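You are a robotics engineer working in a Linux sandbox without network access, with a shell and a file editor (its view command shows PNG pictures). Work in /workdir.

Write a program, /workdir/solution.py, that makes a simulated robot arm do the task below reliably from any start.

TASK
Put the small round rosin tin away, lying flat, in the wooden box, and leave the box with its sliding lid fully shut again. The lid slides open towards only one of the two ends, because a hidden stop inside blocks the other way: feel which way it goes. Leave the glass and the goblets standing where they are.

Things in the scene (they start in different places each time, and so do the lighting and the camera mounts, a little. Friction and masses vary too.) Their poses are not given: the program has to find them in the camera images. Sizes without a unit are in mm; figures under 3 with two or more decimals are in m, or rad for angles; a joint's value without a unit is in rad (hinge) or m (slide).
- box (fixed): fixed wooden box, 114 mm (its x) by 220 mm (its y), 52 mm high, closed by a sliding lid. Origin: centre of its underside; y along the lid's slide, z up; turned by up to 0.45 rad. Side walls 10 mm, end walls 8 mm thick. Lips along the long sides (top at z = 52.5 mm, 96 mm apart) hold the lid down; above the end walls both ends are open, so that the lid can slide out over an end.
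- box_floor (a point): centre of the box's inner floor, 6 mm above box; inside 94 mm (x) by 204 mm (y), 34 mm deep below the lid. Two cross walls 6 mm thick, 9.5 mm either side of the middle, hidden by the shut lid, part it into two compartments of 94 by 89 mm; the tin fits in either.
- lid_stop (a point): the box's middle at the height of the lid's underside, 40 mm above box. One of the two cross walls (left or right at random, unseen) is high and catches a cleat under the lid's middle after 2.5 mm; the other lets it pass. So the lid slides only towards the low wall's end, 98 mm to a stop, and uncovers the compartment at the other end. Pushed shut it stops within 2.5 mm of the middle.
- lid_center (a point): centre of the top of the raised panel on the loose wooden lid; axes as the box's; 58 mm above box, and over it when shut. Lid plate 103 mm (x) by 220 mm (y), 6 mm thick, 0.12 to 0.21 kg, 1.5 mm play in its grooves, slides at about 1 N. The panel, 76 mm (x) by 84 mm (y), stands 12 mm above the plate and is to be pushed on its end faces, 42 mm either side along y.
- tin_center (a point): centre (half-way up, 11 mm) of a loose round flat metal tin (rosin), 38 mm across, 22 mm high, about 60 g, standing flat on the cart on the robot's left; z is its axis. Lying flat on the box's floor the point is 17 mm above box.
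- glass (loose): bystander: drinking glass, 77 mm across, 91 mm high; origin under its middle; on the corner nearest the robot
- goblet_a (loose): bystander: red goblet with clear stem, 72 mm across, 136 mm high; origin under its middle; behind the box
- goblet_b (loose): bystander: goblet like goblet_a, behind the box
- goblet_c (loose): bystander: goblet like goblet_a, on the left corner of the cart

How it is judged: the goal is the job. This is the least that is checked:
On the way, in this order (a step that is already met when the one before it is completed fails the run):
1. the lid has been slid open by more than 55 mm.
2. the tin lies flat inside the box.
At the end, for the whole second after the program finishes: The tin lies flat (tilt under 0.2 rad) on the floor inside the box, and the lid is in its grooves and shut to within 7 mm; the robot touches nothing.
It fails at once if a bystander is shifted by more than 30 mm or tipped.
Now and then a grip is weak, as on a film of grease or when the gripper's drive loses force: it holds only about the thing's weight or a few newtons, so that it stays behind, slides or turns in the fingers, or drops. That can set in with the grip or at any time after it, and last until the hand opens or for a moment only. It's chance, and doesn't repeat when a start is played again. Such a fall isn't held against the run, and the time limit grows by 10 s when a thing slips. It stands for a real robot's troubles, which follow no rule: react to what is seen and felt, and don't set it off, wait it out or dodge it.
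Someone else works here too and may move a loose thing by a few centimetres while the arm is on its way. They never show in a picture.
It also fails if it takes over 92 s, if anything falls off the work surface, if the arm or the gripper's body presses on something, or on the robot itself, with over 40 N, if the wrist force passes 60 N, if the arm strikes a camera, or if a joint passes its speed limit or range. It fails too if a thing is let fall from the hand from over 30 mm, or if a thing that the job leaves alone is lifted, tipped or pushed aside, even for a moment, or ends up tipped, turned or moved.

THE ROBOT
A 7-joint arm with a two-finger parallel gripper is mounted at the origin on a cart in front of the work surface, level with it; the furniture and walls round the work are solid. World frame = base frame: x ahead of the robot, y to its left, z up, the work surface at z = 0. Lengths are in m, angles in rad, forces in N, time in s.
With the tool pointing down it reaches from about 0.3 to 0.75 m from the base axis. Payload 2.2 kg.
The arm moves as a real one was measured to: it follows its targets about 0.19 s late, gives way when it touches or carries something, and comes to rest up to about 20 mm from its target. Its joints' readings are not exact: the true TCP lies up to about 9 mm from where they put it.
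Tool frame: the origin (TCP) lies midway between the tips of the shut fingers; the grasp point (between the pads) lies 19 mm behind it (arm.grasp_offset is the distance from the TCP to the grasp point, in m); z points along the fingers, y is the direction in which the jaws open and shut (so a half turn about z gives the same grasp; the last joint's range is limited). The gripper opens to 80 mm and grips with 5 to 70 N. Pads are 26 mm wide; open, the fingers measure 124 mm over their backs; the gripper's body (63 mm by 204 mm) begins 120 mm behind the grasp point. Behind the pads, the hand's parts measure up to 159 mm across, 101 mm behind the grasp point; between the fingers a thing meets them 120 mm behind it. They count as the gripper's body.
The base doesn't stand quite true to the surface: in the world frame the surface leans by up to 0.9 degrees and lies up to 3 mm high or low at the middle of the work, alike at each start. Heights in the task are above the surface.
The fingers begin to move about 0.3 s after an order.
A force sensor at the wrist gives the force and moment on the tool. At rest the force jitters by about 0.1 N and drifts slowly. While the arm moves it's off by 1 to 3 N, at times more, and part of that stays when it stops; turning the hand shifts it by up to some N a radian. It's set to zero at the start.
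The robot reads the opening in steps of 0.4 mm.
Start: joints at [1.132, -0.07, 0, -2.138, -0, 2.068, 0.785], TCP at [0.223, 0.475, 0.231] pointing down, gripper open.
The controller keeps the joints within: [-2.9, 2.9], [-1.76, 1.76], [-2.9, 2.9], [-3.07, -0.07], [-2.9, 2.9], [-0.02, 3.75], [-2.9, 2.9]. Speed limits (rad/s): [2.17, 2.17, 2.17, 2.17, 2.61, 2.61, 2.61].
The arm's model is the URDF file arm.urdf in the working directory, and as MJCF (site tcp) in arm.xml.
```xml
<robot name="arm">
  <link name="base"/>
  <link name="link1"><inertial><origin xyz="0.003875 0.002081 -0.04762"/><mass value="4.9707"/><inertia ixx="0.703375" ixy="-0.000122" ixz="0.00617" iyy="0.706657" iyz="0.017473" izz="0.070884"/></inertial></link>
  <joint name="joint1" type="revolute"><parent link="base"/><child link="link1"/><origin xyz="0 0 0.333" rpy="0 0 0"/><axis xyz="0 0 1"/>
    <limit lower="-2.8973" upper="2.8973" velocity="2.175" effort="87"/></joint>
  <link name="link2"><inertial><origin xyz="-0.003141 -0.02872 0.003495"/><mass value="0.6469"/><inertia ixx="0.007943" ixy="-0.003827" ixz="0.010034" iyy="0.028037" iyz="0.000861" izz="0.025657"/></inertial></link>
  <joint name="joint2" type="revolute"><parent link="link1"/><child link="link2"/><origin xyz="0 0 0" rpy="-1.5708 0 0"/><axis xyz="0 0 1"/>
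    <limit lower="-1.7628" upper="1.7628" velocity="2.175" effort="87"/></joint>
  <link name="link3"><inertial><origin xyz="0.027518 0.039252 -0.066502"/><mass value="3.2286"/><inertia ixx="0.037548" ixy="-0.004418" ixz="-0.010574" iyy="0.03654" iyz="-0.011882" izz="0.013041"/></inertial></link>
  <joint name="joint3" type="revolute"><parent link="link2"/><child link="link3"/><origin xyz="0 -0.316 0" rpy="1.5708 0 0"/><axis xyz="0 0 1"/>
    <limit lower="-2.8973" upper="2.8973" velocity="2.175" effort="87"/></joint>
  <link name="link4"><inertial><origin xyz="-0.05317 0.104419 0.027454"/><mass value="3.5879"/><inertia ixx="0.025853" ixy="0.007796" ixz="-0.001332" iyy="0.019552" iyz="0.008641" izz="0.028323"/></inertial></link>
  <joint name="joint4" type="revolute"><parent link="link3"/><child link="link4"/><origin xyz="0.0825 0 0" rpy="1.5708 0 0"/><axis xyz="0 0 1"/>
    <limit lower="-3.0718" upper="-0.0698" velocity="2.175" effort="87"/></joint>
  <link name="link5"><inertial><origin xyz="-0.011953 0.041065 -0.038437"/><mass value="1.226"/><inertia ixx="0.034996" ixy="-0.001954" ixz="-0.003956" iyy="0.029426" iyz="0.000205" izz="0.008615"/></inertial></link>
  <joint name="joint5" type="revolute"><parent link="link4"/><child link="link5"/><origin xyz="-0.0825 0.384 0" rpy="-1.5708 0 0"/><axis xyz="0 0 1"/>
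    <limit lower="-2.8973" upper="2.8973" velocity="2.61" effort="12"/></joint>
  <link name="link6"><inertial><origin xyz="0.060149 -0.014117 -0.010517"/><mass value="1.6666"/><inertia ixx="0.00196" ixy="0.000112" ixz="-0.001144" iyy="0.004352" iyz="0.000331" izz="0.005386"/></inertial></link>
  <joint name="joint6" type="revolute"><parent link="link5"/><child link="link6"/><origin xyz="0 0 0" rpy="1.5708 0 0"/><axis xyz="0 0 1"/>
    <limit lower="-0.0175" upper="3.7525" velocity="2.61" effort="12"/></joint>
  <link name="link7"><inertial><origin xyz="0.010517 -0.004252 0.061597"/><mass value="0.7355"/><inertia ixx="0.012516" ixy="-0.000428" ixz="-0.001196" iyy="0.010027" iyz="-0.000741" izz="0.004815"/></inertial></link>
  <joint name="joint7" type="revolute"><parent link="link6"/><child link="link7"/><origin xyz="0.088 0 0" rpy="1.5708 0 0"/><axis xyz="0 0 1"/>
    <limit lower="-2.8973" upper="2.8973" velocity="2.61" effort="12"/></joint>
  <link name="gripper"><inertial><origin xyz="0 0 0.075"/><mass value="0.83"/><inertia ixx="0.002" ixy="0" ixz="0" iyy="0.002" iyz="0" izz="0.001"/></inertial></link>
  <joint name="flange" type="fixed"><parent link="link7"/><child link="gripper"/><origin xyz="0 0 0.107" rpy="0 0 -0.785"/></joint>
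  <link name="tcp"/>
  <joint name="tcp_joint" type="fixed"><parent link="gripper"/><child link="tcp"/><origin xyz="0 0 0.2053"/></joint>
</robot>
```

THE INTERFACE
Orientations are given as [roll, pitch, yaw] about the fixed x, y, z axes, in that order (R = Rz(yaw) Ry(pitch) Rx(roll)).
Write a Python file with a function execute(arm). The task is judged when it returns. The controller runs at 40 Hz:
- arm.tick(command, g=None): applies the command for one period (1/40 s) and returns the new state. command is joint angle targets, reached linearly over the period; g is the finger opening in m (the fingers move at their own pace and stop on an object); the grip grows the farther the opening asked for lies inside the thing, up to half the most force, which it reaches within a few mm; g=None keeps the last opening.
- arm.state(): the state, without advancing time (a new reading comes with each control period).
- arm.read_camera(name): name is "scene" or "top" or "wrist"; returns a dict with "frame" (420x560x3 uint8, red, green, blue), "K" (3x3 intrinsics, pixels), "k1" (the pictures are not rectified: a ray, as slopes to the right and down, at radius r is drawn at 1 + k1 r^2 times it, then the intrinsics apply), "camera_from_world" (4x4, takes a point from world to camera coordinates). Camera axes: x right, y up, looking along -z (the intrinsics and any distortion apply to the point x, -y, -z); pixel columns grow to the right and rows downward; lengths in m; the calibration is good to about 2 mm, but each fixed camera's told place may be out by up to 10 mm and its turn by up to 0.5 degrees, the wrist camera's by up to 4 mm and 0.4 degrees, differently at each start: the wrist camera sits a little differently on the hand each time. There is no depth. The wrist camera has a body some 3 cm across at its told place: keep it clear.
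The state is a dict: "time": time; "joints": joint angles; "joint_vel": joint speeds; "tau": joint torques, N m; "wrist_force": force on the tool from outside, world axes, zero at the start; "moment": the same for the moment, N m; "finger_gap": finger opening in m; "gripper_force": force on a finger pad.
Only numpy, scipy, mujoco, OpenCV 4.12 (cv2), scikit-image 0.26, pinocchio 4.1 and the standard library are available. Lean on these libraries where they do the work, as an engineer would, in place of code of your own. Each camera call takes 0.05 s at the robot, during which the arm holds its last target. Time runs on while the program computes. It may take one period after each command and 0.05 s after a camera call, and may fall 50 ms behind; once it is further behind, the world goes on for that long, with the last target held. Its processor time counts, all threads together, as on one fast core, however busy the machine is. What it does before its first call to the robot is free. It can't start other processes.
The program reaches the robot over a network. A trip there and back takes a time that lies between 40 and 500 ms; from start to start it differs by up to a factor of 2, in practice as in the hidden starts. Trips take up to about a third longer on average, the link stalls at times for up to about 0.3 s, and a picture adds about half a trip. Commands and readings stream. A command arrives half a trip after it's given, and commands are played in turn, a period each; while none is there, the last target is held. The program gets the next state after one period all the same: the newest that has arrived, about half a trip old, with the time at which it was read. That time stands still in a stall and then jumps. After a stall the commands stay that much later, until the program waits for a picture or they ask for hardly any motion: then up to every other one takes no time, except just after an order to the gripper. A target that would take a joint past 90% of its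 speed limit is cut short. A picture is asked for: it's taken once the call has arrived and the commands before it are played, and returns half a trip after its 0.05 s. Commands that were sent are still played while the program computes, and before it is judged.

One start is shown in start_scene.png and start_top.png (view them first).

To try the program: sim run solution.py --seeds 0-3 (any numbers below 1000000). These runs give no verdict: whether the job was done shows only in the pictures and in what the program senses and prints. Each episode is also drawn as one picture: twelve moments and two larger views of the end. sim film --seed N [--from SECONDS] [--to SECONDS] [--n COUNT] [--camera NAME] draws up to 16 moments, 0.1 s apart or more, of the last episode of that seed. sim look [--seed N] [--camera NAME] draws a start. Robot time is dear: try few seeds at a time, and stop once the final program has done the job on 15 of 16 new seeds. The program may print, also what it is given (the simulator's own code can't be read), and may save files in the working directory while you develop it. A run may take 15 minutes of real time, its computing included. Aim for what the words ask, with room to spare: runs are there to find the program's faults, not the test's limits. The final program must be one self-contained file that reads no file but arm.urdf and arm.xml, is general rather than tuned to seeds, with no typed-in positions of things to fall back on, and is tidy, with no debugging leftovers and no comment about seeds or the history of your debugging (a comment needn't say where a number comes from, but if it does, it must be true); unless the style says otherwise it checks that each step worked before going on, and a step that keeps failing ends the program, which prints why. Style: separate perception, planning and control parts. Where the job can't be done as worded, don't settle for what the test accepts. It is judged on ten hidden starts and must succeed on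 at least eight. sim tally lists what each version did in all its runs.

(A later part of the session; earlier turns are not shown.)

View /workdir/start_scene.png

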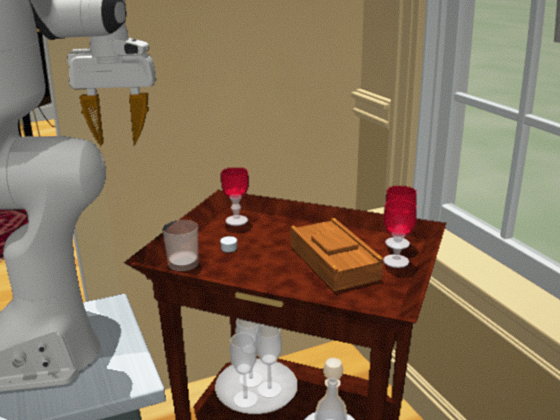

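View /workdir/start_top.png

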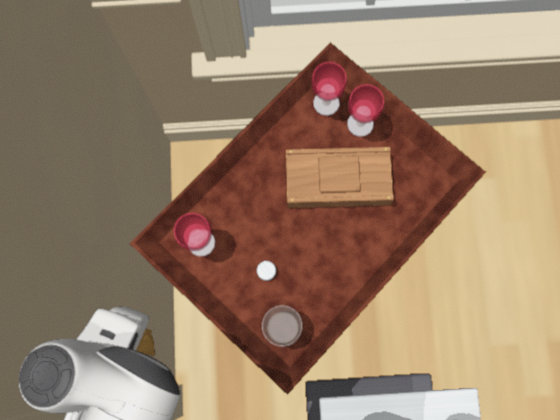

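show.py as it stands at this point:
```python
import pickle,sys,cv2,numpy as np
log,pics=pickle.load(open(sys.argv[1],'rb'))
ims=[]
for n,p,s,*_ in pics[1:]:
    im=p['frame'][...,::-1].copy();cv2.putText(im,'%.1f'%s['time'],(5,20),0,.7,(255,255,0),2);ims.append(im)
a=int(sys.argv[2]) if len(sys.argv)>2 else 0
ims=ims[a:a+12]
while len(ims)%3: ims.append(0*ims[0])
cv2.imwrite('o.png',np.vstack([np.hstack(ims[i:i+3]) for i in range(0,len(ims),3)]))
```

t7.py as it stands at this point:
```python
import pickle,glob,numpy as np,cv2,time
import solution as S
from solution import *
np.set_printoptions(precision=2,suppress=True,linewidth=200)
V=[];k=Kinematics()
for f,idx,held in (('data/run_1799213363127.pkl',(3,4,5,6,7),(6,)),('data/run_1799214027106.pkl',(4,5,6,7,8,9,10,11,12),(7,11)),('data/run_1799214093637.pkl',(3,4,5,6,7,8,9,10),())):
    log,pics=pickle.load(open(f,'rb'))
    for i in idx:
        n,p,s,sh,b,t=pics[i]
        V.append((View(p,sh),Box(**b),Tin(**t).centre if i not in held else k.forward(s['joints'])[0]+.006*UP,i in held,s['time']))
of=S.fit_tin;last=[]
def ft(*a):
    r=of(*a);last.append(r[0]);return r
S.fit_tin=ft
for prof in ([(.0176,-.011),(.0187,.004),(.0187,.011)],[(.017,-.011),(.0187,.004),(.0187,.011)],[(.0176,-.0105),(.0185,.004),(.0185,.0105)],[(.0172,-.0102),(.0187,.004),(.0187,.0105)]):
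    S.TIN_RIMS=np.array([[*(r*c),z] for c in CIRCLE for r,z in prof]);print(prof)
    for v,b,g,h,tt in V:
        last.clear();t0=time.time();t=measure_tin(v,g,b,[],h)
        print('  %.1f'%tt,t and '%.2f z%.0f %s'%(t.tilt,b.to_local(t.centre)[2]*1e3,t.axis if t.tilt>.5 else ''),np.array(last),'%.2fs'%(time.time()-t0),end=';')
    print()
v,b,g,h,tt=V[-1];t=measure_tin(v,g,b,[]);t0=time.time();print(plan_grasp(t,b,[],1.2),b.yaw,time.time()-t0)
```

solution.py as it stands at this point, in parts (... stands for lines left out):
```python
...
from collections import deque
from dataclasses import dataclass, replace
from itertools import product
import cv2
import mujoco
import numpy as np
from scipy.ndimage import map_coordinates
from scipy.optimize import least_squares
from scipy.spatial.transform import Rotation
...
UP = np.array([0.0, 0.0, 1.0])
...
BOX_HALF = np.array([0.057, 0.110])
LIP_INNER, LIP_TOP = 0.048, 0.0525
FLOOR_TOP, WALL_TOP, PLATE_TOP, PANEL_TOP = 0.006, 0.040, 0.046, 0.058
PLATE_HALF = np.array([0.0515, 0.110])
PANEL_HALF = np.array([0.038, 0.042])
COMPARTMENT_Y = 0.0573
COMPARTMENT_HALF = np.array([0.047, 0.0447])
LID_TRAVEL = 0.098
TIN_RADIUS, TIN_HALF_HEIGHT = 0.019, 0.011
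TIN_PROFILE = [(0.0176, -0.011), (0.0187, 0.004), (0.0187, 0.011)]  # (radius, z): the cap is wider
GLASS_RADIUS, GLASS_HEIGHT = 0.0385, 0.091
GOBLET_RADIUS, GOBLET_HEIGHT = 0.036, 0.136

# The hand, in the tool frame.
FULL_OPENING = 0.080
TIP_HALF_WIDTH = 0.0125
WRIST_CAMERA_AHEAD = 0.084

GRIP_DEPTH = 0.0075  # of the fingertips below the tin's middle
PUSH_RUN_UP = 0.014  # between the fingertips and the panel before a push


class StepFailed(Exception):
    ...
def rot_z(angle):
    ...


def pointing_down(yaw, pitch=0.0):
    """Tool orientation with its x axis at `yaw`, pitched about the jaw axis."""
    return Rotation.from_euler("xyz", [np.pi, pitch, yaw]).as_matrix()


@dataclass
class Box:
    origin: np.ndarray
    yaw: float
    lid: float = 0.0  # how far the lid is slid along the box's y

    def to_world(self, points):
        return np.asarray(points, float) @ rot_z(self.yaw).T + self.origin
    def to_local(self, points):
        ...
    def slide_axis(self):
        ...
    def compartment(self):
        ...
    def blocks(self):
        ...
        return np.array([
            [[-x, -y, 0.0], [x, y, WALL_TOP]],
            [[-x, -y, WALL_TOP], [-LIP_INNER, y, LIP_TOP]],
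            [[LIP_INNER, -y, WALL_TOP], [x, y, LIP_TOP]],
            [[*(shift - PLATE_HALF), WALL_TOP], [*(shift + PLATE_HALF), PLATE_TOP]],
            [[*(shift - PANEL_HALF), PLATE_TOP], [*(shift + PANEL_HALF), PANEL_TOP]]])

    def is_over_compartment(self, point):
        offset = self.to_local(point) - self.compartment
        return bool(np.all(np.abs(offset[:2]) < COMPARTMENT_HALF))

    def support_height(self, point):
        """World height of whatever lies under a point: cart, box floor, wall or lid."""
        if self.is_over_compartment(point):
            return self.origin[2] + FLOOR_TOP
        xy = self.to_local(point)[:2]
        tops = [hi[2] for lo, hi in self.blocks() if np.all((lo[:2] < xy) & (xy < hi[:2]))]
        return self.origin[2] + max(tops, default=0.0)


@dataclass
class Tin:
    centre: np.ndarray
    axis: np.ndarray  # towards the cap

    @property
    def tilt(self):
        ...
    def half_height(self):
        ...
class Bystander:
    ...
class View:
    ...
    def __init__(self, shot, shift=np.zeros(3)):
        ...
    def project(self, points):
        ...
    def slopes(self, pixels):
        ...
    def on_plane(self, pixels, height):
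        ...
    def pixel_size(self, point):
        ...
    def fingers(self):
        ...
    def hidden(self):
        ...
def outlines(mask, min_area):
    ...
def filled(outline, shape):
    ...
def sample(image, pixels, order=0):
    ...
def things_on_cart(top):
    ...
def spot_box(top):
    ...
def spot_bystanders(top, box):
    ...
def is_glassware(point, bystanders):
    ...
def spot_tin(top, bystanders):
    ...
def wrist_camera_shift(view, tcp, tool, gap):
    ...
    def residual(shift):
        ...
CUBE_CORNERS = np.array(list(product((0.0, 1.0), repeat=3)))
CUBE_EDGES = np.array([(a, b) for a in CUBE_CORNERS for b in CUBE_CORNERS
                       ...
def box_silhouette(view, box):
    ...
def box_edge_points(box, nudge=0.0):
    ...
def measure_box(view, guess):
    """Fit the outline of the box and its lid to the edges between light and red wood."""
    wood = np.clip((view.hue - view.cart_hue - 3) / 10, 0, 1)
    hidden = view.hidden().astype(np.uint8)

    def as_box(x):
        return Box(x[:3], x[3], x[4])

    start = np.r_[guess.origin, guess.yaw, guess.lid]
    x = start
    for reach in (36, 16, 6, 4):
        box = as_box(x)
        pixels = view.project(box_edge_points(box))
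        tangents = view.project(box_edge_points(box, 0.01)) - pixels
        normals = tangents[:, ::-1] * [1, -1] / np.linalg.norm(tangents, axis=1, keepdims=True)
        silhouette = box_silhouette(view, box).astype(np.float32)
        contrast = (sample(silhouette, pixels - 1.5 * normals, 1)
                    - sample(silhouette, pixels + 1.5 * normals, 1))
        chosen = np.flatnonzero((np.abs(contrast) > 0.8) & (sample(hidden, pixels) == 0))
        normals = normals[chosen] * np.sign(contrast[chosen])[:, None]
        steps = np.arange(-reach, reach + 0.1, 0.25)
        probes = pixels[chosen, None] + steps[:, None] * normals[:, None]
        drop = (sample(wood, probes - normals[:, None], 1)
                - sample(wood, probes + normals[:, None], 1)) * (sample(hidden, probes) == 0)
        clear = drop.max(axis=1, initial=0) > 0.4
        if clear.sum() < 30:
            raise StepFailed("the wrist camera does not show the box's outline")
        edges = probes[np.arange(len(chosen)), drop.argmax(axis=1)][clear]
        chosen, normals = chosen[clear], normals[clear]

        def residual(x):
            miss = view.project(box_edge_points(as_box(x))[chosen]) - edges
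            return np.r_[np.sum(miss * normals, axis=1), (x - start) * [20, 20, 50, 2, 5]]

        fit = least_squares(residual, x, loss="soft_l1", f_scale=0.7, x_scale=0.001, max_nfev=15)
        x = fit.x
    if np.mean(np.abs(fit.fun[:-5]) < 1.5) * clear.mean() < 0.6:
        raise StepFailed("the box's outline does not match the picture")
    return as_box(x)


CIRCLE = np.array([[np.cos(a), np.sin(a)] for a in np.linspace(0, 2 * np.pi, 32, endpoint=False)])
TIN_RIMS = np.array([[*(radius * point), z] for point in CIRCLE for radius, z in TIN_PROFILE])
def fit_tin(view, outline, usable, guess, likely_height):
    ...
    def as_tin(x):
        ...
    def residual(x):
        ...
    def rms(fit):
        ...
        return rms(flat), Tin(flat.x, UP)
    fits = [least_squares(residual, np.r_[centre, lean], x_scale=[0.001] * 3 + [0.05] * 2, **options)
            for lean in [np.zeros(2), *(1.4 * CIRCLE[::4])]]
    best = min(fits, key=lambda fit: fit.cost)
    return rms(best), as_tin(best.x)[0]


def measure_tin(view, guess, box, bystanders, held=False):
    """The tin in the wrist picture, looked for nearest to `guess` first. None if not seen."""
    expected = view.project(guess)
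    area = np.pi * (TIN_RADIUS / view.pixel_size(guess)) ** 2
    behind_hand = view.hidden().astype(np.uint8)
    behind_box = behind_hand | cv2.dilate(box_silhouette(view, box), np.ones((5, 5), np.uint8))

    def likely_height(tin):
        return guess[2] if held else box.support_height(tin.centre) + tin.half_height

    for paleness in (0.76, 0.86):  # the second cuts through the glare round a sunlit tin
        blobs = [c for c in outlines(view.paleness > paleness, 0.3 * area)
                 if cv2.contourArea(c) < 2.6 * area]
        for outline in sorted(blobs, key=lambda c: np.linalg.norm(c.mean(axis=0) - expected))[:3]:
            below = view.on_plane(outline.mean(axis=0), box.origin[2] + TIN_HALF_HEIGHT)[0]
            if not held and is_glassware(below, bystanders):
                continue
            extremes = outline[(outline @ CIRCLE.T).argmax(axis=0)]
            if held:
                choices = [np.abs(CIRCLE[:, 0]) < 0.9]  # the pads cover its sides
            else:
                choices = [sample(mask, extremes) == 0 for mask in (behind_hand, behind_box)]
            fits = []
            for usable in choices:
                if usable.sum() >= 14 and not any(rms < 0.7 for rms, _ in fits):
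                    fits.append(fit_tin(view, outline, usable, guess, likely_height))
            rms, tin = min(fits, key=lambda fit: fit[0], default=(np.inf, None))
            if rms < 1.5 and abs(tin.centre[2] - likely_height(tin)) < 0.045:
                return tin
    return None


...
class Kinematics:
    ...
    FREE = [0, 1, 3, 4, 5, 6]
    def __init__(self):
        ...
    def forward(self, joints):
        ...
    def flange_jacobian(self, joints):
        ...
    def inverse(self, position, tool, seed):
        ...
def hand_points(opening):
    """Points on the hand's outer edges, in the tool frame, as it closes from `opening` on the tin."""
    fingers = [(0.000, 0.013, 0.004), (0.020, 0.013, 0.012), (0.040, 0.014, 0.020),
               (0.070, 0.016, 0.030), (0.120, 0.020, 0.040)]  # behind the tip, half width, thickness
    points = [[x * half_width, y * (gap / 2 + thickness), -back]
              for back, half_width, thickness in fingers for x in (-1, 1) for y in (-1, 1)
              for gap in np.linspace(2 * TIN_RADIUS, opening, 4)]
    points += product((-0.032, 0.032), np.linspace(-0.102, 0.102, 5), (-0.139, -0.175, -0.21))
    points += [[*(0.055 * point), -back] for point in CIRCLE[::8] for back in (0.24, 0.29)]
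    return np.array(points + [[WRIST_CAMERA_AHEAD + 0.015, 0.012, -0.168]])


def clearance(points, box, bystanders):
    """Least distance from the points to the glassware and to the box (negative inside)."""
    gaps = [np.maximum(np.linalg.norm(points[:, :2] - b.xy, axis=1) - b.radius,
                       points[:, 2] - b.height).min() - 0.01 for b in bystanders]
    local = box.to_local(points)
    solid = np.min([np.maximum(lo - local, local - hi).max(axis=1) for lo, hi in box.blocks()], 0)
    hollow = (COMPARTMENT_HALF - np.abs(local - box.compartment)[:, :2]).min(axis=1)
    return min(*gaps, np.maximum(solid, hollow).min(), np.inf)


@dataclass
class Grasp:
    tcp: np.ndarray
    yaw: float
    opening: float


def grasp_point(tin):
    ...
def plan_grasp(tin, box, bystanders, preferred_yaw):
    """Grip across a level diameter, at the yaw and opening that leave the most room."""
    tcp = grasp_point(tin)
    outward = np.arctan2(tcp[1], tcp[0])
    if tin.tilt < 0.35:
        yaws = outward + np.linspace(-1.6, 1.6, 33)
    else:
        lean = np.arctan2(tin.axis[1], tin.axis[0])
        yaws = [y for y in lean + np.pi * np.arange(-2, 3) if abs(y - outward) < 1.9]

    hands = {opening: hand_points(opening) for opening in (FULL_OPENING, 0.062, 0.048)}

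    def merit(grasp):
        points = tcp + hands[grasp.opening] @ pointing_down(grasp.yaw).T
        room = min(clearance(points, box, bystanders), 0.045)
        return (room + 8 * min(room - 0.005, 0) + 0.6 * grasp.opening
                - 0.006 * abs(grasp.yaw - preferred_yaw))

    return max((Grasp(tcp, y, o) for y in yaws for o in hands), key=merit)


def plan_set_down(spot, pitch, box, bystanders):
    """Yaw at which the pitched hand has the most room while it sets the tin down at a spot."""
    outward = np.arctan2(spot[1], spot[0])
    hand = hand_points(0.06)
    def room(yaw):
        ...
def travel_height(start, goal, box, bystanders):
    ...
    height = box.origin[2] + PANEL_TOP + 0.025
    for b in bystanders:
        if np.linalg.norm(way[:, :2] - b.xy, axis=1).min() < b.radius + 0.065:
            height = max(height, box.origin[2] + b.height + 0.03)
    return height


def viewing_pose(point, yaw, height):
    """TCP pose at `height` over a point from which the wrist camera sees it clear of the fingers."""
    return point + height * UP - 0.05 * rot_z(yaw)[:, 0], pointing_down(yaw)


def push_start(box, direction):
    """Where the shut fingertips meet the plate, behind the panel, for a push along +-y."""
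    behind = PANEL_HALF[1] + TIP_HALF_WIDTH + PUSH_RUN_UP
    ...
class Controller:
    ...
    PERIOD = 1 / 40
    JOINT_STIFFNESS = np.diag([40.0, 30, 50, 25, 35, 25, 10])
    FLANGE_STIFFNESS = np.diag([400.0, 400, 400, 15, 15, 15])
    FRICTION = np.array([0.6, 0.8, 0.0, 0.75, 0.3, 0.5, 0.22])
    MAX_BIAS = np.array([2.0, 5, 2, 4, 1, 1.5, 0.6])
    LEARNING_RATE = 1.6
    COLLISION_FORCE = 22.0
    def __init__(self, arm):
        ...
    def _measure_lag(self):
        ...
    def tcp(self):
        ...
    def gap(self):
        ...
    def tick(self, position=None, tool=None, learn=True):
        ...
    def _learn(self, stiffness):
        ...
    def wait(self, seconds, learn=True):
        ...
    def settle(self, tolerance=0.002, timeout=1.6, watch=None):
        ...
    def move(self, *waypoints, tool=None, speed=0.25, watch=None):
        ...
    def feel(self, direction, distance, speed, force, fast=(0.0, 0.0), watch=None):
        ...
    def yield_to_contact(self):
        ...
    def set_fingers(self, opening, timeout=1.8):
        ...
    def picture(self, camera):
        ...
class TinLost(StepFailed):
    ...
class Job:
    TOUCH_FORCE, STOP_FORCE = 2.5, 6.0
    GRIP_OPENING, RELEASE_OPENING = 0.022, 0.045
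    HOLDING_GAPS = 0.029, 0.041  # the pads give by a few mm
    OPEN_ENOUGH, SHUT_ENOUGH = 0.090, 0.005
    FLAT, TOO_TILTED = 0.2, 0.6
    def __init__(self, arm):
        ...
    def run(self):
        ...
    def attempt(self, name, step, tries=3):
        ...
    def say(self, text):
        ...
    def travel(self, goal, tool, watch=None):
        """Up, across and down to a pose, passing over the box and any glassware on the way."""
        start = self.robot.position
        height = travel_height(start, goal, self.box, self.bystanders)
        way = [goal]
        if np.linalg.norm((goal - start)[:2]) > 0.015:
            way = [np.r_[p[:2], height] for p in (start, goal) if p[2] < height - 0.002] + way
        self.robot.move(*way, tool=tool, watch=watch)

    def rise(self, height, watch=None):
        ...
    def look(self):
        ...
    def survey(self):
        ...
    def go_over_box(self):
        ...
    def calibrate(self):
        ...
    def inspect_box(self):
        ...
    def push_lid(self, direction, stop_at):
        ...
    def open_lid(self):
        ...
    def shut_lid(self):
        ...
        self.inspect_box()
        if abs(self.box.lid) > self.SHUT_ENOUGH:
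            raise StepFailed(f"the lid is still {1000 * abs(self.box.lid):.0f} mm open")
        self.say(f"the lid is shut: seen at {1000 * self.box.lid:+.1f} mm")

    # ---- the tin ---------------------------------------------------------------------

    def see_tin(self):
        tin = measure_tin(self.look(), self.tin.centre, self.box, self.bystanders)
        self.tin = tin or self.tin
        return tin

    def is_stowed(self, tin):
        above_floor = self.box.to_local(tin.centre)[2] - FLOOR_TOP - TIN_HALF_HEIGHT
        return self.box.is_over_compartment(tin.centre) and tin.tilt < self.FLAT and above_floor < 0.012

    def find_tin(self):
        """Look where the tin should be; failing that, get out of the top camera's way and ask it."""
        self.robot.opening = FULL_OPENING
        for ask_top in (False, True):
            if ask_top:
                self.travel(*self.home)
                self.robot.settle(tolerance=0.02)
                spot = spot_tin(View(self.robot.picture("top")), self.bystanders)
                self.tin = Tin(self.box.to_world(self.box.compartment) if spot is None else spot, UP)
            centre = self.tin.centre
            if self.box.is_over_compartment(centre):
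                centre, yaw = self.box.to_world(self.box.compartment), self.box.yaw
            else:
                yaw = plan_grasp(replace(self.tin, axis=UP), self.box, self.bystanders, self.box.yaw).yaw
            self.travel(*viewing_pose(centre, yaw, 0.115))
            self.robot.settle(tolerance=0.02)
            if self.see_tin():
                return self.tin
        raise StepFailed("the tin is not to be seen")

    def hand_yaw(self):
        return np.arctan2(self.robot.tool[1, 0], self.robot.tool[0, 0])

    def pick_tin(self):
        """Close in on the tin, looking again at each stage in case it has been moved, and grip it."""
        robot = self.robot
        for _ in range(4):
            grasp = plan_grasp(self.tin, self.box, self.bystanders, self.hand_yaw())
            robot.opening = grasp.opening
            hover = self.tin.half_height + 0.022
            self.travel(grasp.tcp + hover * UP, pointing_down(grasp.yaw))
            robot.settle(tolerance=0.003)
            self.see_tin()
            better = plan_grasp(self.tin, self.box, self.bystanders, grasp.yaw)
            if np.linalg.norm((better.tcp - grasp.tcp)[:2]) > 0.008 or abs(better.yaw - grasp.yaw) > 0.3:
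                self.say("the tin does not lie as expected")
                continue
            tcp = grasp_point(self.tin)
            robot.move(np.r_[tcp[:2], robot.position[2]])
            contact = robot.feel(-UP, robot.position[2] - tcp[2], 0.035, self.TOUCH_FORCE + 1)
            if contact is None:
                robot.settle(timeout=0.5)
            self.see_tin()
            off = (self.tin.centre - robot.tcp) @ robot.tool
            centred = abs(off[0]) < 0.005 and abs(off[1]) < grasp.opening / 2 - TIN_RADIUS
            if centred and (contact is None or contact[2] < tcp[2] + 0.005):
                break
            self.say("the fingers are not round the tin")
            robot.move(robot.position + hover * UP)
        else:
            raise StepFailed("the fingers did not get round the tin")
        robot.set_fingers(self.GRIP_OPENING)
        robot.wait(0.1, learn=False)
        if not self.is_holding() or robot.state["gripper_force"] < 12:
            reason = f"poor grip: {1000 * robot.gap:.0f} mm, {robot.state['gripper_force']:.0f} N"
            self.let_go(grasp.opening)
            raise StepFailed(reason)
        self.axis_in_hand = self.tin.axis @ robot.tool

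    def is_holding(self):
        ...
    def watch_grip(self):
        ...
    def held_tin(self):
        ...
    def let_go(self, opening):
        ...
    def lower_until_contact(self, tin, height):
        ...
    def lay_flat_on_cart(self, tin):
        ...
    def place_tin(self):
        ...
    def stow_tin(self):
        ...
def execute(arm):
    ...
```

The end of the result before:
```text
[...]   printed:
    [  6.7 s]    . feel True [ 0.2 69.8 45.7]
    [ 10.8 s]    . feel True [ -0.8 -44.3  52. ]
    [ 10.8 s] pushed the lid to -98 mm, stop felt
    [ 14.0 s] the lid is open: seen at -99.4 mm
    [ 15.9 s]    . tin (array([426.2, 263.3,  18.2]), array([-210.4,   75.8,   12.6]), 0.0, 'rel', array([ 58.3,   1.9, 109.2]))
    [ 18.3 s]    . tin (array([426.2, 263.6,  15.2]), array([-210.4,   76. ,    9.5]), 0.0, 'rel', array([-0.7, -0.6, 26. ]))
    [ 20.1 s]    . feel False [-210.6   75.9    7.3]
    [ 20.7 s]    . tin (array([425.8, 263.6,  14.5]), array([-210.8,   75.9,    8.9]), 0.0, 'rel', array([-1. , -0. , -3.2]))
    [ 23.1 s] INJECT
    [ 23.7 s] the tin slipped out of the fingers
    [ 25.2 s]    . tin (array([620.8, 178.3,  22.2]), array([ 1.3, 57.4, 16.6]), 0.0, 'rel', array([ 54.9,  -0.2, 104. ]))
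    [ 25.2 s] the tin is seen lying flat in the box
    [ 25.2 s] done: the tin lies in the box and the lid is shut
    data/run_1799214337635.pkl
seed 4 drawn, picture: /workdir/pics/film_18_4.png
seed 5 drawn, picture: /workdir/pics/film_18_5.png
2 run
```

```bash
cd /workdir; python3 show.py data/run_1799214305354.pkl 5; python3 - <<'E'
import pickle,numpy as np
from solution import *
np.set_printoptions(precision=1,suppress=True)
log,pics=pickle.load(open('data/run_1799214305354.pkl','rb'));k=Kinematics();box=Box(**pics[3][4])
for q,g,s,p in log[::3]:
    if np.linalg.norm(s['wrist_force'])>6 and s['time']>20: print('%.2f'%s['time'],box.to_local(p)*1e3,box.to_local(k.forward(s['joints'])[0])*1e3,s['wrist_force'],g)
E
```

View /workdir/o.png

```text
31.86 [-84.   27.8  32.7] [-89.9  35.4  33. ] [-2.6  5.8  1.6] 0.08
31.93 [-84.   27.7  32.7] [-91.7  37.   33.1] [-2.2  7.2  0.3] 0.08
32.01 [-84.   27.7  32.7] [-93.   38.3  33.2] [-2.9  6.7  0.8] 0.08
32.08 [-84.   27.7  32.7] [-93.8  39.3  33.2] [-3.6  7.3  0.5] 0.08
32.16 [-84.   27.7  32.7] [-94.2  39.9  33.2] [-3.2  7.1  0.4] 0.08
32.23 [-84.   27.7  32.7] [-94.4  40.1  33.2] [-3.2  8.2  0.7] 0.08
32.31 [-84.   27.7  32.7] [-94.5  40.2  33.2] [-3.5  8.4  0.8] 0.08
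32.38 [-84.   27.7  32.7] [-94.5  40.2  33.2] [-3.7  8.3  0.7] 0.08
32.46 [-84.   27.7  32.7] [-94.5  40.1  33.2] [-3.8  8.4  0.9] 0.08
32.53 [-84.   27.7  32.7] [-94.5  40.2  33.2] [-3.8  8.4  1. ] 0.08
32.61 [-84.   27.7  32.7] [-94.5  40.1  33.2] [-3.8  8.7  0.9] 0.08
32.68 [-84.   27.7  32.7] [-94.5  40.1  33.2] [-4.1  9.   0.9] 0.08
32.76 [-84.   27.7  32.7] [-94.5  40.1  33.2] [-4.1  9.   0.7] 0.08
32.83 [-84.   27.7  32.7] [-94.5  40.1  33.2] [-4.1  9.4  0.8] 0.08
32.91 [-84.   27.7  32.7] [-94.5  40.2  33.2] [-4.3  9.4  0.8] 0.08
32.98 [-84.   27.7  32.7] [-94.6  40.3  33.2] [-4.3  9.7  1.1] 0.08
33.06 [-84.   27.7  32.7] [-94.6  40.3  33.2] [-4.4  9.5  0.9] 0.08
33.13 [-84.   27.7  32.7] [-94.7  40.4  33.2] [-4.3  9.3  1. ] 0.08
33.21 [-84.   27.7  32.7] [-94.8  40.5  33.2] [-4.2  9.4  1. ] 0.08
33.28 [-84.   27.7  32.7] [-94.8  40.5  33.2] [-4.1  9.5  1. ] 0.08
33.36 [-84.   27.7  32.7] [-94.8  40.6  33.2] [-4.3  9.4  0.9] 0.08
33.43 [-84.   27.7  32.7] [-94.9  40.6  33.2] [-4.4  9.4  1.1] 0.08
33.51 [-84.   27.7  32.7] [-94.9  40.6  33.2] [-4.3  9.4  1. ] 0.08
33.58 [-84.   27.7  32.7] [-94.9  40.7  33.2] [-4.3  9.4  0.9] 0.08
33.66 [-84.   27.7  32.7] [-94.9  40.7  33.2] [-4.3  9.4  0.9] 0.08
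33.97 [-84.   27.7  32.7] [-95.   40.7  33.2] [-4.2  9.4  0.9] 0.08
34.04 [-83.8  27.8  32.8] [-95.   40.7  33.2] [-4.2  9.3  1. ] 0.08
34.12 [-83.5  27.9  33. ] [-95.   40.7  33.2] [-4.3  9.4  1. ] 0.08
34.19 [-82.9  28.2  33.3] [-95.   40.7  33.2] [-4.2  8.7  1.3] 0.08
34.27 [-82.   28.5  33.7] [-94.9  40.7  33.2] [-3.5  6.9  1. ] 0.08
34.34 [-81.1  28.9  34.1] [-94.1  39.9  33.2] [-3.7  5.5  1.1] 0.08
34.42 [-80.   29.4  34.6] [-92.7  38.3  33.3] [-4.3  4.4 -0.6] 0.08
40.89 [-84.6  32.9  30.6] [-81.5  36.   38.2] [-4.   0.3  5. ] 0.08
40.97 [-85.7  33.   29.4] [-84.8  38.7  37.6] [-3.8  0.9  6.5] 0.08
41.04 [-86.5  33.1  28.4] [-87.6  41.4  37.2] [-6.6  2.2  8.7] 0.08
41.12 [-87.1  33.2  27.7] [-90.3  44.1  37.1] [-7.4  3.7  9.8] 0.08
41.19 [-87.5  33.2  27.3] [-92.5  46.6  37.2] [-6.6  5.   8.5] 0.08
41.27 [-87.7  33.3  27.1] [-94.2  48.9  37.2] [-5.4  4.8  7.5] 0.08
41.34 [-87.7  33.3  27.1] [-95.3  50.7  37.2] [-6.   5.3  8.8] 0.08
41.42 [-87.7  33.3  27.1] [-96.1  51.9  37.2] [-6.   6.3  8.1] 0.08
41.49 [-87.7  33.3  27.1] [-96.4  52.6  37.1] [-5.4  6.2  8.2] 0.08
41.57 [-87.7  33.3  27.1] [-96.6  52.9  37.1] [-5.7  6.   8. ] 0.08
41.64 [-87.7  33.3  27.1] [-96.6  53.   37. ] [-6.1  7.   8.3] 0.08
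41.72 [-87.7  33.3  27.1] [-96.6  53.   36.9] [-6.4  7.3  9.1] 0.08
41.79 [-87.7  33.3  27.1] [-96.5  53.   36.6] [-6.7  7.4 10.1] 0.08
41.87 [-87.7  33.3  27.1] [-96.5  53.1  36.4] [-7.1  7.7 11. ] 0.08
41.94 [-87.7  33.3  27.1] [-96.5  53.1  36.2] [-7.2  8.2 11.7] 0.08
42.02 [-87.7  33.3  27.1] [-96.5  53.1  36.1] [-7.3  8.4 12. ] 0.08
42.09 [-87.7  33.3  27.1] [-96.6  53.2  35.9] [-7.3  8.5 12.2] 0.08
42.17 [-87.7  33.3  27.1] [-96.7  53.3  35.7] [-7.7  8.7 13. ] 0.08
42.24 [-87.7  33.3  27.1] [-96.7  53.4  35.6] [-7.4  9.  12.9] 0.08
42.32 [-87.7  33.3  27.1] [-96.8  53.4  35.5] [-7.4  9.2 13.4] 0.08
42.39 [-87.7  33.3  27.1] [-96.8  53.5  35.3] [-7.2  9.5 13.8] 0.08
42.47 [-87.7  33.3  27.1] [-96.9  53.5  35.1] [-7.3  9.6 14.1] 0.08
42.54 [-87.7  33.3  27.1] [-96.9  53.6  35. ] [-7.5  9.9 14.8] 0.08
42.62 [-87.7  33.3  27.1] [-97.   53.6  34.9] [-7.3 10.  15.1] 0.08
42.69 [-87.7  33.3  27.1] [-97.   53.6  34.8] [-7.2 10.1 15.5] 0.08
42.77 [-87.7  33.3  27.1] [-97.1  53.6  34.7] [-7.  10.  15.4] 0.08
42.84 [-87.7  33.3  27.1] [-97.2  53.6  34.6] [-6.9 10.2 15.9] 0.08
42.92 [-87.7  33.3  27.1] [-97.3  53.6  34.5] [-6.7 10.  16.1] 0.08
43.11 [-87.7  33.3  27.1] [-97.5  53.5  34.1] [-6.2 10.2 15.9] 0.08
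43.18 [-87.6  33.3  27.1] [-97.5  53.4  34. ] [-6.1 10.1 16.2] 0.08
43.26 [-87.4  33.2  27.3] [-97.5  53.4  34. ] [-6.2 10.2 16.4] 0.08
43.33 [-87.   33.1  27.6] [-97.5  53.4  34. ] [-6.  10.3 16.3] 0.08
43.41 [-86.3  33.   28.2] [-97.5  53.4  34. ] [-6.   9.1 15.7] 0.08
43.48 [-85.4  32.8  29. ] [-97.6  53.   33.9] [-4.6  7.9 14.3] 0.08
43.56 [-84.3  32.5  29.9] [-97.5  51.   33.2] [-4.   7.3 12.3] 0.08
43.63 [-83.1  32.2  30.9] [-96.9  48.3  32.2] [-3.9  5.5 10.9] 0.08
43.71 [-81.8  32.   32. ] [-96.2  44.6  30.7] [-2.8  4.6  8.8] 0.08
43.78 [-80.5  31.7  33.1] [-95.   40.2  28.7] [-2.9  3.6  7.8] 0.08
```

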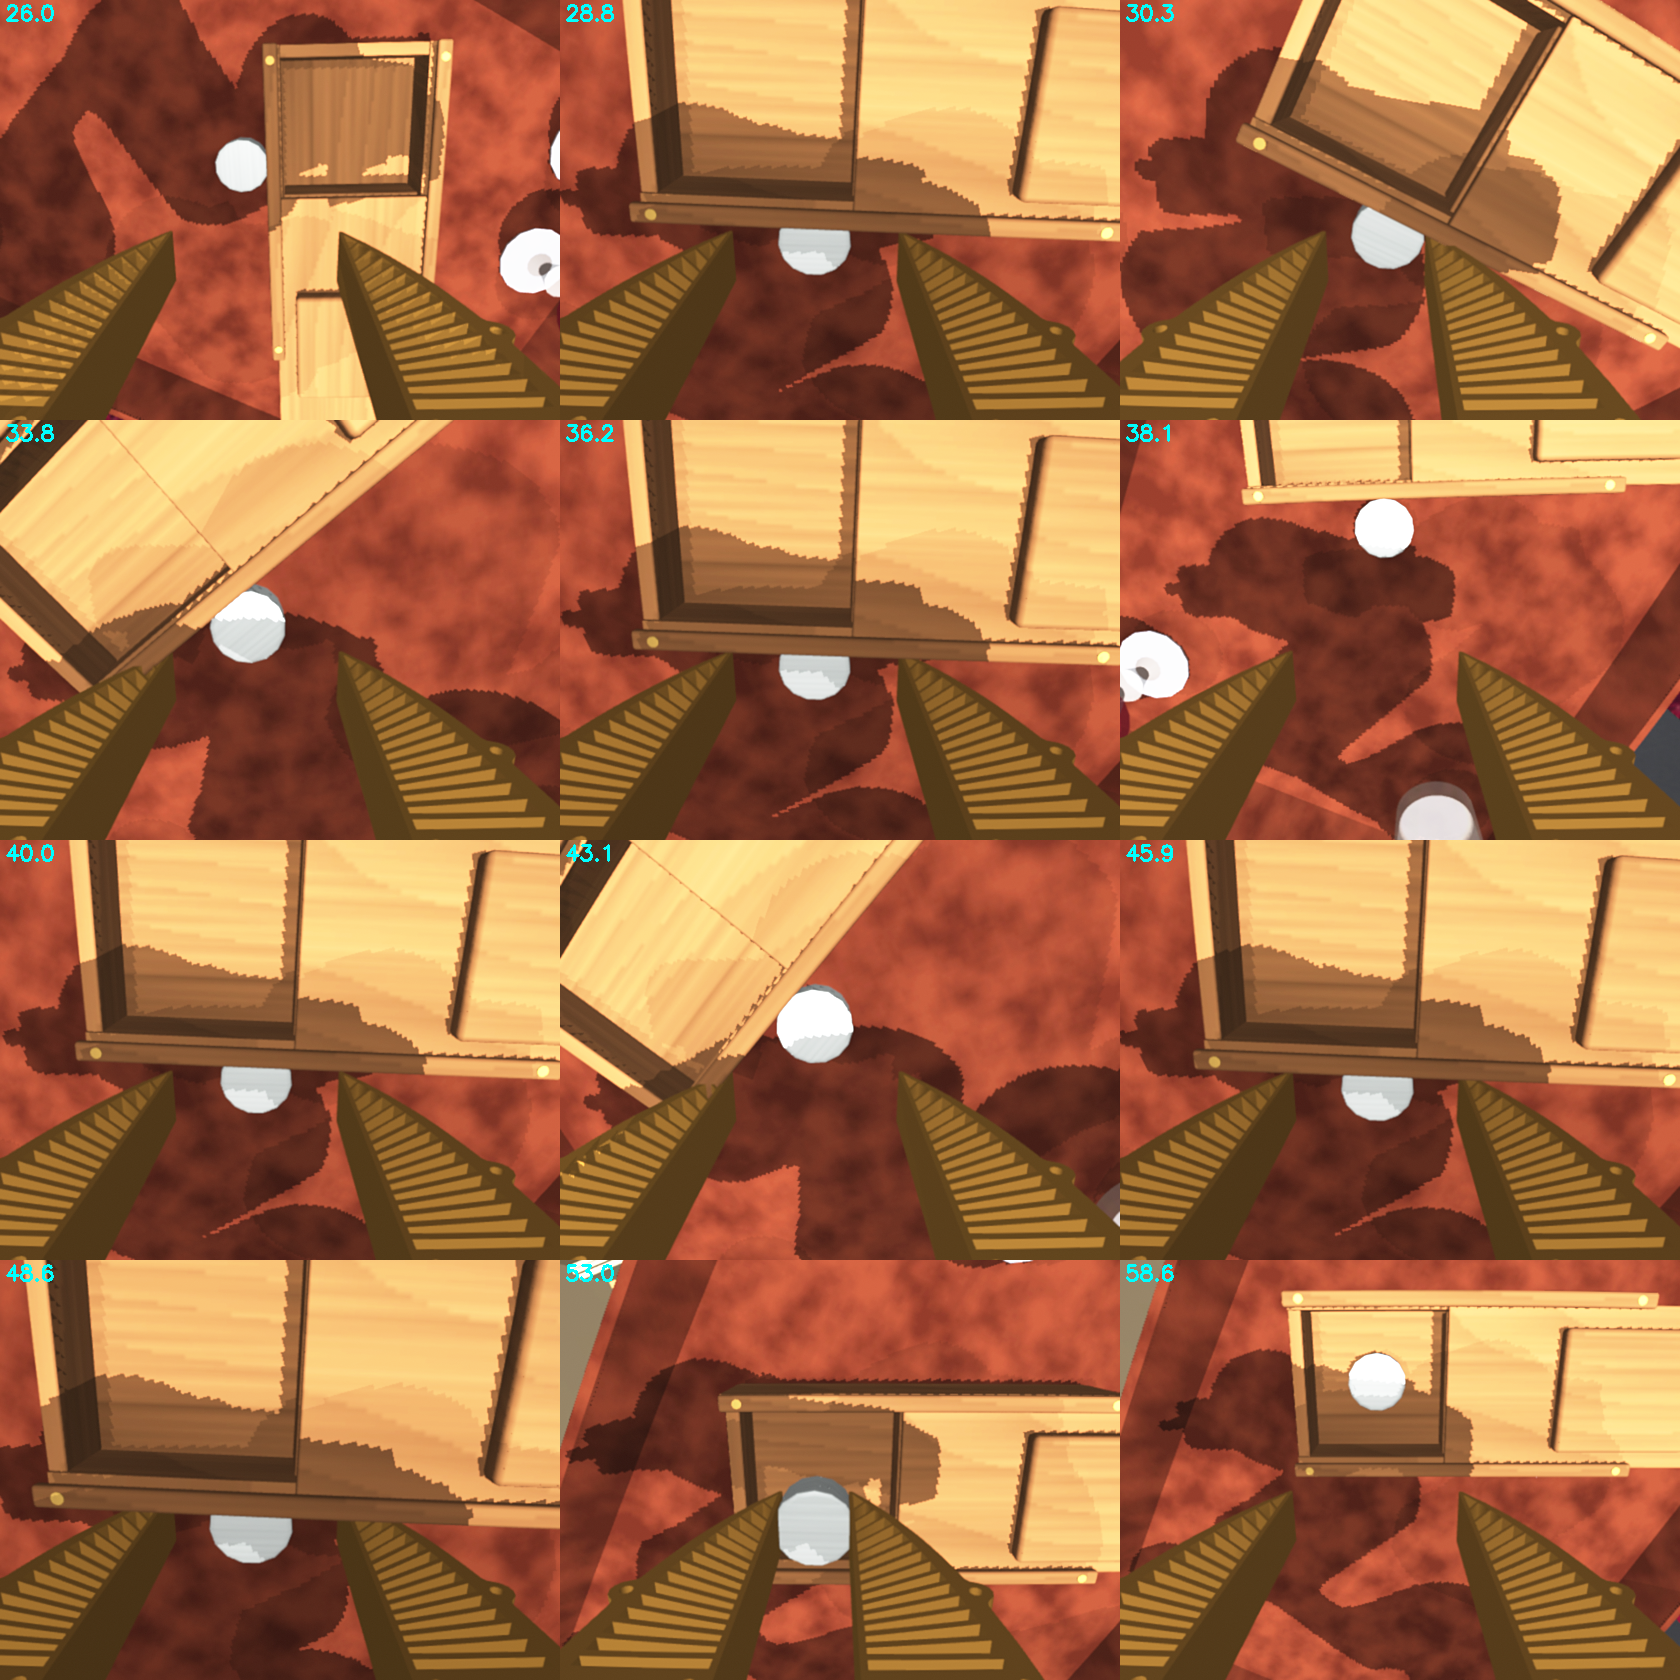

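```bash
cd /workdir; cat > ed4.py <<'E'
exec(open('ed.py').read().split("rep('''")[0])
rep('''    def is_over_compartment(self, point):''','''    def distance(self, points):
        """Distance of each world point from the wood, negative inside it."""
        local = self.to_local(points)
        solid = np.min([np.maximum(lo - local, local - hi).max(axis=-1) for lo, hi in self.blocks()], 0)
        hollow = (COMPARTMENT_HALF - np.abs(local - self.compartment)[..., :2]).min(axis=-1)
        return np.maximum(solid, hollow)

    def is_over_compartment(self, point):''')
between('    local = box.to_local(points)\n    solid','@dataclass\nclass Grasp','''    return min([*gaps, box.distance(points).min()])


''')
between('    behind_hand = view.hidden()','    def likely_height','''    hidden = view.hidden().astype(np.uint8)

''')
between('            extremes = outline','            if rms < 1.5','''            if held:
                usable = np.abs(CIRCLE[:, 0]) < 0.9  # the pads cover its sides
            else:
                usable = sample(hidden, outline[(outline @ CIRCLE.T).argmax(axis=0)]) == 0
            if usable.sum() < 18:
                continue
            rms, tin = fit_tin(view, outline, usable, guess, likely_height)
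''')
rep('def measure_tin(','''def is_screened(eye, tin, box):
    """Whether the box hides more than a sliver of the tin from a camera at `eye`."""
    rim = tin.centre + np.column_stack([0.85 * TIN_RADIUS * CIRCLE, np.full(len(CIRCLE), 0.008)])
    rays = (eye - rim) / (eye - rim)[:, 2:]
    rises = np.arange(0.0, PANEL_TOP, 0.003)[:, None, None]
    return bool(np.any(box.distance(rim + rises * rays) < -0.001))


def measure_tin(''')
rep('''    opening: float
''','''    opening: float
    hover: float = 0.0  # height over `tcp` from which the hand feels its way down
''')
rep('''    def merit(grasp):
        points = tcp + hands[grasp.opening] @ pointing_down(grasp.yaw).T
        room = min(clearance(points, box, bystanders), 0.045)
''','''    def hand_at(grasp):
        return tcp + hands[grasp.opening] @ pointing_down(grasp.yaw).T

    def merit(grasp):
        room = min(clearance(hand_at(grasp), box, bystanders), 0.045)
''')
rep('''    return max((Grasp(tcp, y, o) for y in yaws for o in hands), key=merit)
''','''    best = max((Grasp(tcp, y, o) for y in yaws for o in hands), key=merit)
    hover = tin.half_height + 0.022
    if box.distance(hand_at(best)).min() < 0.02:
        hover = max(hover, box.origin[2] + PANEL_TOP + 0.012 - tcp[2])
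    return replace(best, hover=hover)
''')
rep('''            hover = self.tin.half_height + 0.022
            self.travel(grasp.tcp + hover * UP''','''            self.travel(grasp.tcp + grasp.hover * UP''')
rep('robot.move(robot.position + hover * UP)','robot.move(robot.position + grasp.hover * UP)')
rep('''def viewing_pose(point, yaw, height):
    """TCP pose at `height` over a point from which the wrist camera sees it clear of the fingers."""
    return point + height * UP - 0.05 * rot_z(yaw)[:, 0], pointing_down(yaw)''','''def viewing_pose(point, yaw, height, overhead=False):
    """TCP pose at `height` over a point from which the wrist camera sees it clear of the fingers."""
    offset = WRIST_CAMERA * [1, 1, 0] if overhead else np.array([0.05, 0.0, 0.0])
    tool = pointing_down(yaw)
    return point + height * UP - tool @ offset, tool''')
rep('WRIST_CAMERA_AHEAD = 0.084','WRIST_CAMERA = np.array([0.084, 0.012, -0.185])')
rep('[[WRIST_CAMERA_AHEAD + 0.015, 0.012, -0.168]]','[WRIST_CAMERA + [0.015, 0.0, 0.015]]')
rep('''        if np.linalg.norm((goal - start)[:2]) > 0.015:''','''        turn = Rotation.from_matrix(tool @ self.robot.tool.T).magnitude()
        if np.linalg.norm((goal - start)[:2]) > 0.015 or turn > 0.15:''')
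between('    def see_tin','    def is_stowed','''    def see_tin(self):
        """Update the tin's pose from a wrist picture. False if the picture does not show it."""
        tin = measure_tin(self.look(), self.tin.centre, self.box, self.bystanders)
        self.tin = tin or self.tin
        return tin is not None

    def tin_is_screened(self):
        return is_screened(self.robot.tcp + self.robot.tool @ WRIST_CAMERA, self.tin, self.box)

    def check_tin(self):
        """Look at the tin again from close by, unless the box is in the way."""
        if not self.tin_is_screened():
            self.see_tin()

''')
rep('''            if self.see_tin():
                return self.tin
''','''            if self.see_tin():
                if self.tin_is_screened():
                    self.travel(*viewing_pose(self.tin.centre, yaw, 0.115, overhead=True))
                    self.robot.settle(tolerance=0.02)
                    self.see_tin()
                return self.tin
''')
rep('''            self.see_tin()
            better''','''            self.check_tin()
            better''')
rep('''            self.see_tin()
            off''','''            self.check_tin()
            off''')
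rep('''            contact = robot.feel(-UP, robot.position[2] - tcp[2], 0.035, self.TOUCH_FORCE + 1)''','''            contact = robot.feel(-UP, robot.position[2] - tcp[2], 0.035, self.TOUCH_FORCE + 1)''')
open('solution.py','w').write(s)
E
python3 ed4.py; python3 t7.py | head -2
(cat solution.py inj_drop.txt wrap.txt; echo "XDROP=-0.155") > dev_d.py; (cat solution.py inj_drop.txt wrap.txt; echo "XDROP=-0.135") > dev_d2.py;  sim run dev_d.py --seeds 5 | grep -v -e ' box \[' & sim run dev_d2.py --seeds 3-4 | grep -v -e ' box \['; wait
```

```text
[(0.0176, -0.011), (0.0187, 0.004), (0.0187, 0.011)]
  22.0 0.00 z14  [0.25] 0.02s;  24.5 0.00 z10  [0.43] 0.01s;  26.5 0.00 z9  [0.45] 0.01s;  29.9 0.00 z83  [0.26] 0.01s;  35.4 0.00 z19  [0.21] 0.01s;  32.5 1.54 z12 [ 0.21 -0.98  0.03] [0.46] 0.20s;  35.6 1.51 z15 [ 0.2  -0.98  0.06] [0.35] 0.19s;  38.2 1.50 z15 [ 0.2  -0.98  0.07] [0.42] 0.20s;  42.6 1.52 z83 [-0.95  0.31  0.05] [0.15] 0.11s;  53.2 0.00 z9  [0.34] 0.01s;  55.5 0.00 z9  [0.52] 0.01s;  57.8 0.00 z9  [0.57] 0.01s;  61.6 0.00 z89  [0.4] 0.01s;  67.3 0.00 z17  [0.33] 0.01s;  15.7 0.00 z13  [0.16] 0.01s;  18.1 0.00 z9  [0.26] 0.01s;  20.5 0.00 z9  [0.34] 0.01s;  25.6 0.00 z16  [0.24] 0.02s;  28.0 0.00 z11  [0.35] 0.01s;  29.8 0.00 z11  [0.38] 0.01s;  34.9 0.00 z15  [0.56] 0.01s;  37.5 0.00 z11  [0.37] 0.01s;
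seed 3: ran (64.82 s, 0.38 s of it while the program computed)
  peaks (forces smoothed over 0.04 s; joint_speed as a share of its limit): {'wrist_N': 7.79, 'joint_speed': 0.61}; upsets: ['tin was moved 25 mm at 1.1 s']
  printed:
    [  6.9 s]    . feel True [ 0.  69.6 43.5]
    [  9.1 s]    . feel True [-0.2 51.8 48.5]
    [  9.1 s] pushed the lid to -3 mm, stop felt
    [ 13.1 s]    . feel True [ -0.6 -68.5  44.9]
    [ 17.6 s]    . feel True [ 0.1 44.2 50. ]
    [ 17.6 s] pushed the lid to +98 mm, stop felt
    [ 20.9 s] the lid is open: seen at +97.2 mm
    [ 22.7 s]    . tin (array([422.4, 286.4,  21.3]), array([-180.4,  169.4,   12.7]), 0.0, 'rel', array([ 60.7, -27.1, 104.8]))
    [ 25.3 s]    . tin (array([422.5, 287.7,  18. ]), array([-180.6,  170.8,    9.3]), 0.0, 'rel', array([ 1.7, -1.6, 27. ]))
    [ 27.1 s]    . feel False [-181.   170.4    5.3]
    [ 27.7 s]    . tin (array([422.2, 287.7,  17.1]), array([-180.9,  170.7,    8.4]), 0.0, 'rel', array([-0.7, -0.1, -3.7]))
    [ 30.1 s] INJECT
    [ 30.7 s] the tin slipped out of the fingers
    [ 32.2 s]    . tin (array([460.8, 162.6,  22.5]), array([-119. ,   55.4,   13.8]), 1.56, 'rel', array([  7.1, -29.9, 113.1]))
    [ 34.0 s]    . tin (array([461. , 161.7,  25.3]), array([-118.6,   54.5,   16.7]), 1.53, 'rel', array([ 1.1, -0.4, 28.2]))
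    [ 36.0 s]    . feel False [-118.2   54.7   10.1]
    [ 36.4 s]    . tin (array([460.8, 161.6,  25.1]), array([-118.8,   54.4,   16.5]), 1.53, 'rel', array([-0.6,  0.9, -6.3]))
    [ 43.2 s]    . feel True [-169.2  141.3    7.1]
    [ 45.7 s] put the tin in: the tin was tilted by 1.5 rad, so it was laid flat first
    [ 48.2 s]    . tin (array([436.2, 256.4,  21.3]), array([-161.1,  142.6,   12.7]), 0.0, 'rel', array([ 59.1,   4.8, 114.9]))
    [ 50.8 s]    . tin (array([436.8, 256.6,  18.4]), array([-160.6,  143. ,    9.8]), 0.0, 'rel', array([-0.6, -0.8, 26. ]))
    [ 52.5 s]    . feel False [-161.5  141.4    8. ]
    [ 53.2 s]    . tin (array([436.5, 256.5,  17.6]), array([-160.8,  142.9,    9. ]), 0.0, 'rel', array([ 0.2, -0.5, -3.1]))
    [ 57.8 s]    . tin (array([555.5,  31.1,  94. ]), array([ -0.8, -55.6,  85.3]), 0.0, 'rel', array([-0.8, -0.7, -2.8]))
    [ 60.3 s]    . feel True [  1.1 -57.1  14.4]
    [ 63.2 s]    . tin (array([557.4,  29.9,  27.1]), array([  1.3, -56.4,  18.5]), 0.0, 'rel', array([ 55.3,  -2.1, 103.7]))
    [ 63.2 s] the tin is seen lying flat in the box
    [ 63.2 s] done: the tin lies in the box and the lid is shut
    data/run_1799214478056.pkl
seed 4: ran (47.43 s, 0.28 s of it while the program computed)
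  peaks (forces smoothed over 0.04 s; joint_speed as a share of its limit): {'wrist_N': 8.11, 'joint_speed': 0.61}
  printed:
    [  6.7 s]    . feel True [ 0.4 70.1 46. ]
    [  9.2 s]    . feel True [ 0.6 51.  51.3]
    [  9.2 s] pushed the lid to -4 mm, stop felt
    [ 13.1 s]    . feel True [ -0.5 -68.5  46.7]
    [ 17.6 s]    . feel True [-0.1 43.2 51.3]
    [ 17.6 s] pushed the lid to +98 mm, stop felt
    [ 20.8 s] the lid is open: seen at +97.5 mm
    [ 22.7 s]    . tin (array([447.6, 228.4,  20.2]), array([-198.2,   48. ,   13.8]), 0.0, 'rel', array([ 63.5,  11.3, 108. ]))
    [ 24.7 s]    . tin (array([448.5, 228.4,  16.6]), array([-197.4,   48.3,   10.2]), 0.0, 'rel', array([ 1.8, -0. , 27.1]))
    [ 26.5 s]    . feel False [-196.6   48.1    4.2]
    [ 26.9 s]    . tin (array([448.4, 228.4,  16. ]), array([-197.5,   48.3,    9.5]), 0.0, 'rel', array([-1. , -0.9, -5.2]))
    [ 29.1 s] INJECT
    [ 29.8 s] the tin slipped out of the fingers
    [ 31.5 s]    . tin (array([407.2, 133. ,  17.6]), array([-196.5,  -55.7,   11.2]), 0.0, 'rel', array([-90. ,  19.6, 168. ]))
    [ 34.0 s]    . tin (array([404.6, 135.6,  14.6]), array([-199.9,  -54.4,    8.2]), 0.07, 'rel', array([-2.3, -1. , 26.7]))
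    [ 35.9 s]    . feel False [-200.3  -54.1    3.2]
    [ 36.5 s]    . tin (array([404.7, 135.5,  17.6]), array([-199.9,  -54.4,   11.2]), 0.01, 'rel', array([-0.5,  1. , -8.1]))
    [ 40.4 s]    . tin (array([585.8,  51.9,  93.7]), array([ -0.4, -57.6,  87.3]), 0.0, 'rel', array([-0.6, -0.1, -5.9]))
    [ 42.9 s]    . feel True [  0.6 -56.5  11.6]
    [ 45.8 s]    . tin (array([587.1,  53. ,  24.9]), array([  0.4, -55.9,  18.5]), 0.0, 'rel', array([ 54.1,  -2.7, 102.5]))
    [ 45.8 s] the tin is seen lying flat in the box
    [ 45.8 s] done: the tin lies in the box and the lid is shut
    data/run_1799214457819.pkl
seed 3 drawn, picture: /workdir/pics/film_21_3.png
seed 4 drawn, picture: /workdir/pics/film_21_4.png
2 run
seed 5: ran (70.52 s, 0.78 s of it while the program computed)
  peaks (forces smoothed over 0.04 s; joint_speed as a share of its limit): {'wrist_N': 7.19, 'joint_speed': 0.89}
  printed:
    [  6.7 s]    . feel True [ 0.2 69.8 45.7]
    [ 10.8 s]    . feel True [ -0.8 -44.2  52. ]
    [ 10.8 s] pushed the lid to -98 mm, stop felt
    [ 14.0 s] the lid is open: seen at -99.0 mm
    [ 15.9 s]    . tin (array([426.2, 263.4,  18. ]), array([-210.4,   75.9,   12.2]), 0.0, 'rel', array([ 58.3,   1.6, 109.3]))
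    [ 18.4 s]    . tin (array([426.2, 263.6,  15.3]), array([-210.4,   76. ,    9.4]), 0.0, 'rel', array([-0.8, -0.6, 25.8]))
    [ 20.1 s]    . feel False [-210.6   75.9    7.3]
    [ 20.7 s]    . tin (array([425.9, 263.6,  14.7]), array([-210.7,   75.9,    8.8]), 0.0, 'rel', array([-1. , -0.1, -3.1]))
    [ 22.9 s] INJECT
    [ 23.5 s] the tin slipped out of the fingers
    [ 26.0 s]    . tin (array([534.7, 179.7,  18.9]), array([-80.8,  31.3,  13. ]), 0.0, 'rel', array([ 24.9, -19.9, 112.8]))
    [ 28.6 s]    . tin (array([528. , 182.9,   6.8]), array([-88.2,  32.3,   1. ]), 1.44, 'rel', array([-6. , -1.8, 69.2]))
    [ 31.8 s]    . feel True [-87.8  32.4  -1.3]
    [ 31.8 s] the fingers are not round the tin
    [ 33.3 s]    . tin (array([532.5, 181.3,  19.7]), array([-83.3,  32.1,  13.8]), 0.36, 'rel', array([ 3.5,  1.3, 55.8]))
    [ 33.3 s] the tin does not lie as expected
    [ 36.2 s]    . tin (array([533.7, 180.2,  17.4]), array([-81.8,  31.5,  11.5]), 0.08, 'rel', array([ 2.3, -2.2, 58.9]))
    [ 36.2 s] the tin does not lie as expected
    [ 38.1 s]    . tin (array([528.3, 183.1,   7.7]), array([-87.9,  32.5,   1.9]), 1.45, 'rel', array([-7.3,  0.3, 68.3]))
    [ 41.3 s]    . feel True [-87.5  32.4  -1.3]
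    [ 41.4 s]    . tin None
    [ 50.0 s]    . feel True [-216.3   73.     4.3]
    [ 52.5 s] put the tin in: the tin was tilted by 1.4 rad, so it was laid flat first
    [ 54.9 s]    . tin (array([429.4, 282.7,  17.5]), array([-213.5,   95.2,   11.6]), 0.0, 'rel', array([ 71.3, -17.7, 114.9]))
    [ 57.3 s]    . tin (array([429.3, 283.5,  14.8]), array([-213.8,   95.9,    8.9]), 0.0, 'rel', array([-0.4, -0.6, 25.6]))
    [ 59.1 s]    . feel False [-214.6   95.4    6.3]
    [ 59.7 s]    . tin (array([428.9, 283.5,  14.2]), array([-214.3,   95.8,    8.3]), 0.0, 'rel', array([-0.6,  0.1, -3.3]))
    [ 63.4 s]    . tin (array([617.8, 179.3,  91.2]), array([-1.9, 57.5, 85.3]), 0.0, 'rel', array([-1.2, -0. , -3.2]))
    [ 66.0 s]    . feel True [ 0.6 58.6 13.1]
    [ 68.8 s]    . tin (array([621. , 179.8,  24.8]), array([ 0.9, 59.1, 18.9]), 0.0, 'rel', array([ 53.9,  -4.8, 101.6]))
    [ 68.8 s] the tin is seen lying flat in the box
    [ 68.8 s] done: the tin lies in the box and the lid is shut
    data/run_1799214486093.pkl
seed 5 drawn, picture: /workdir/pics/film_19_5.png
1 run
```

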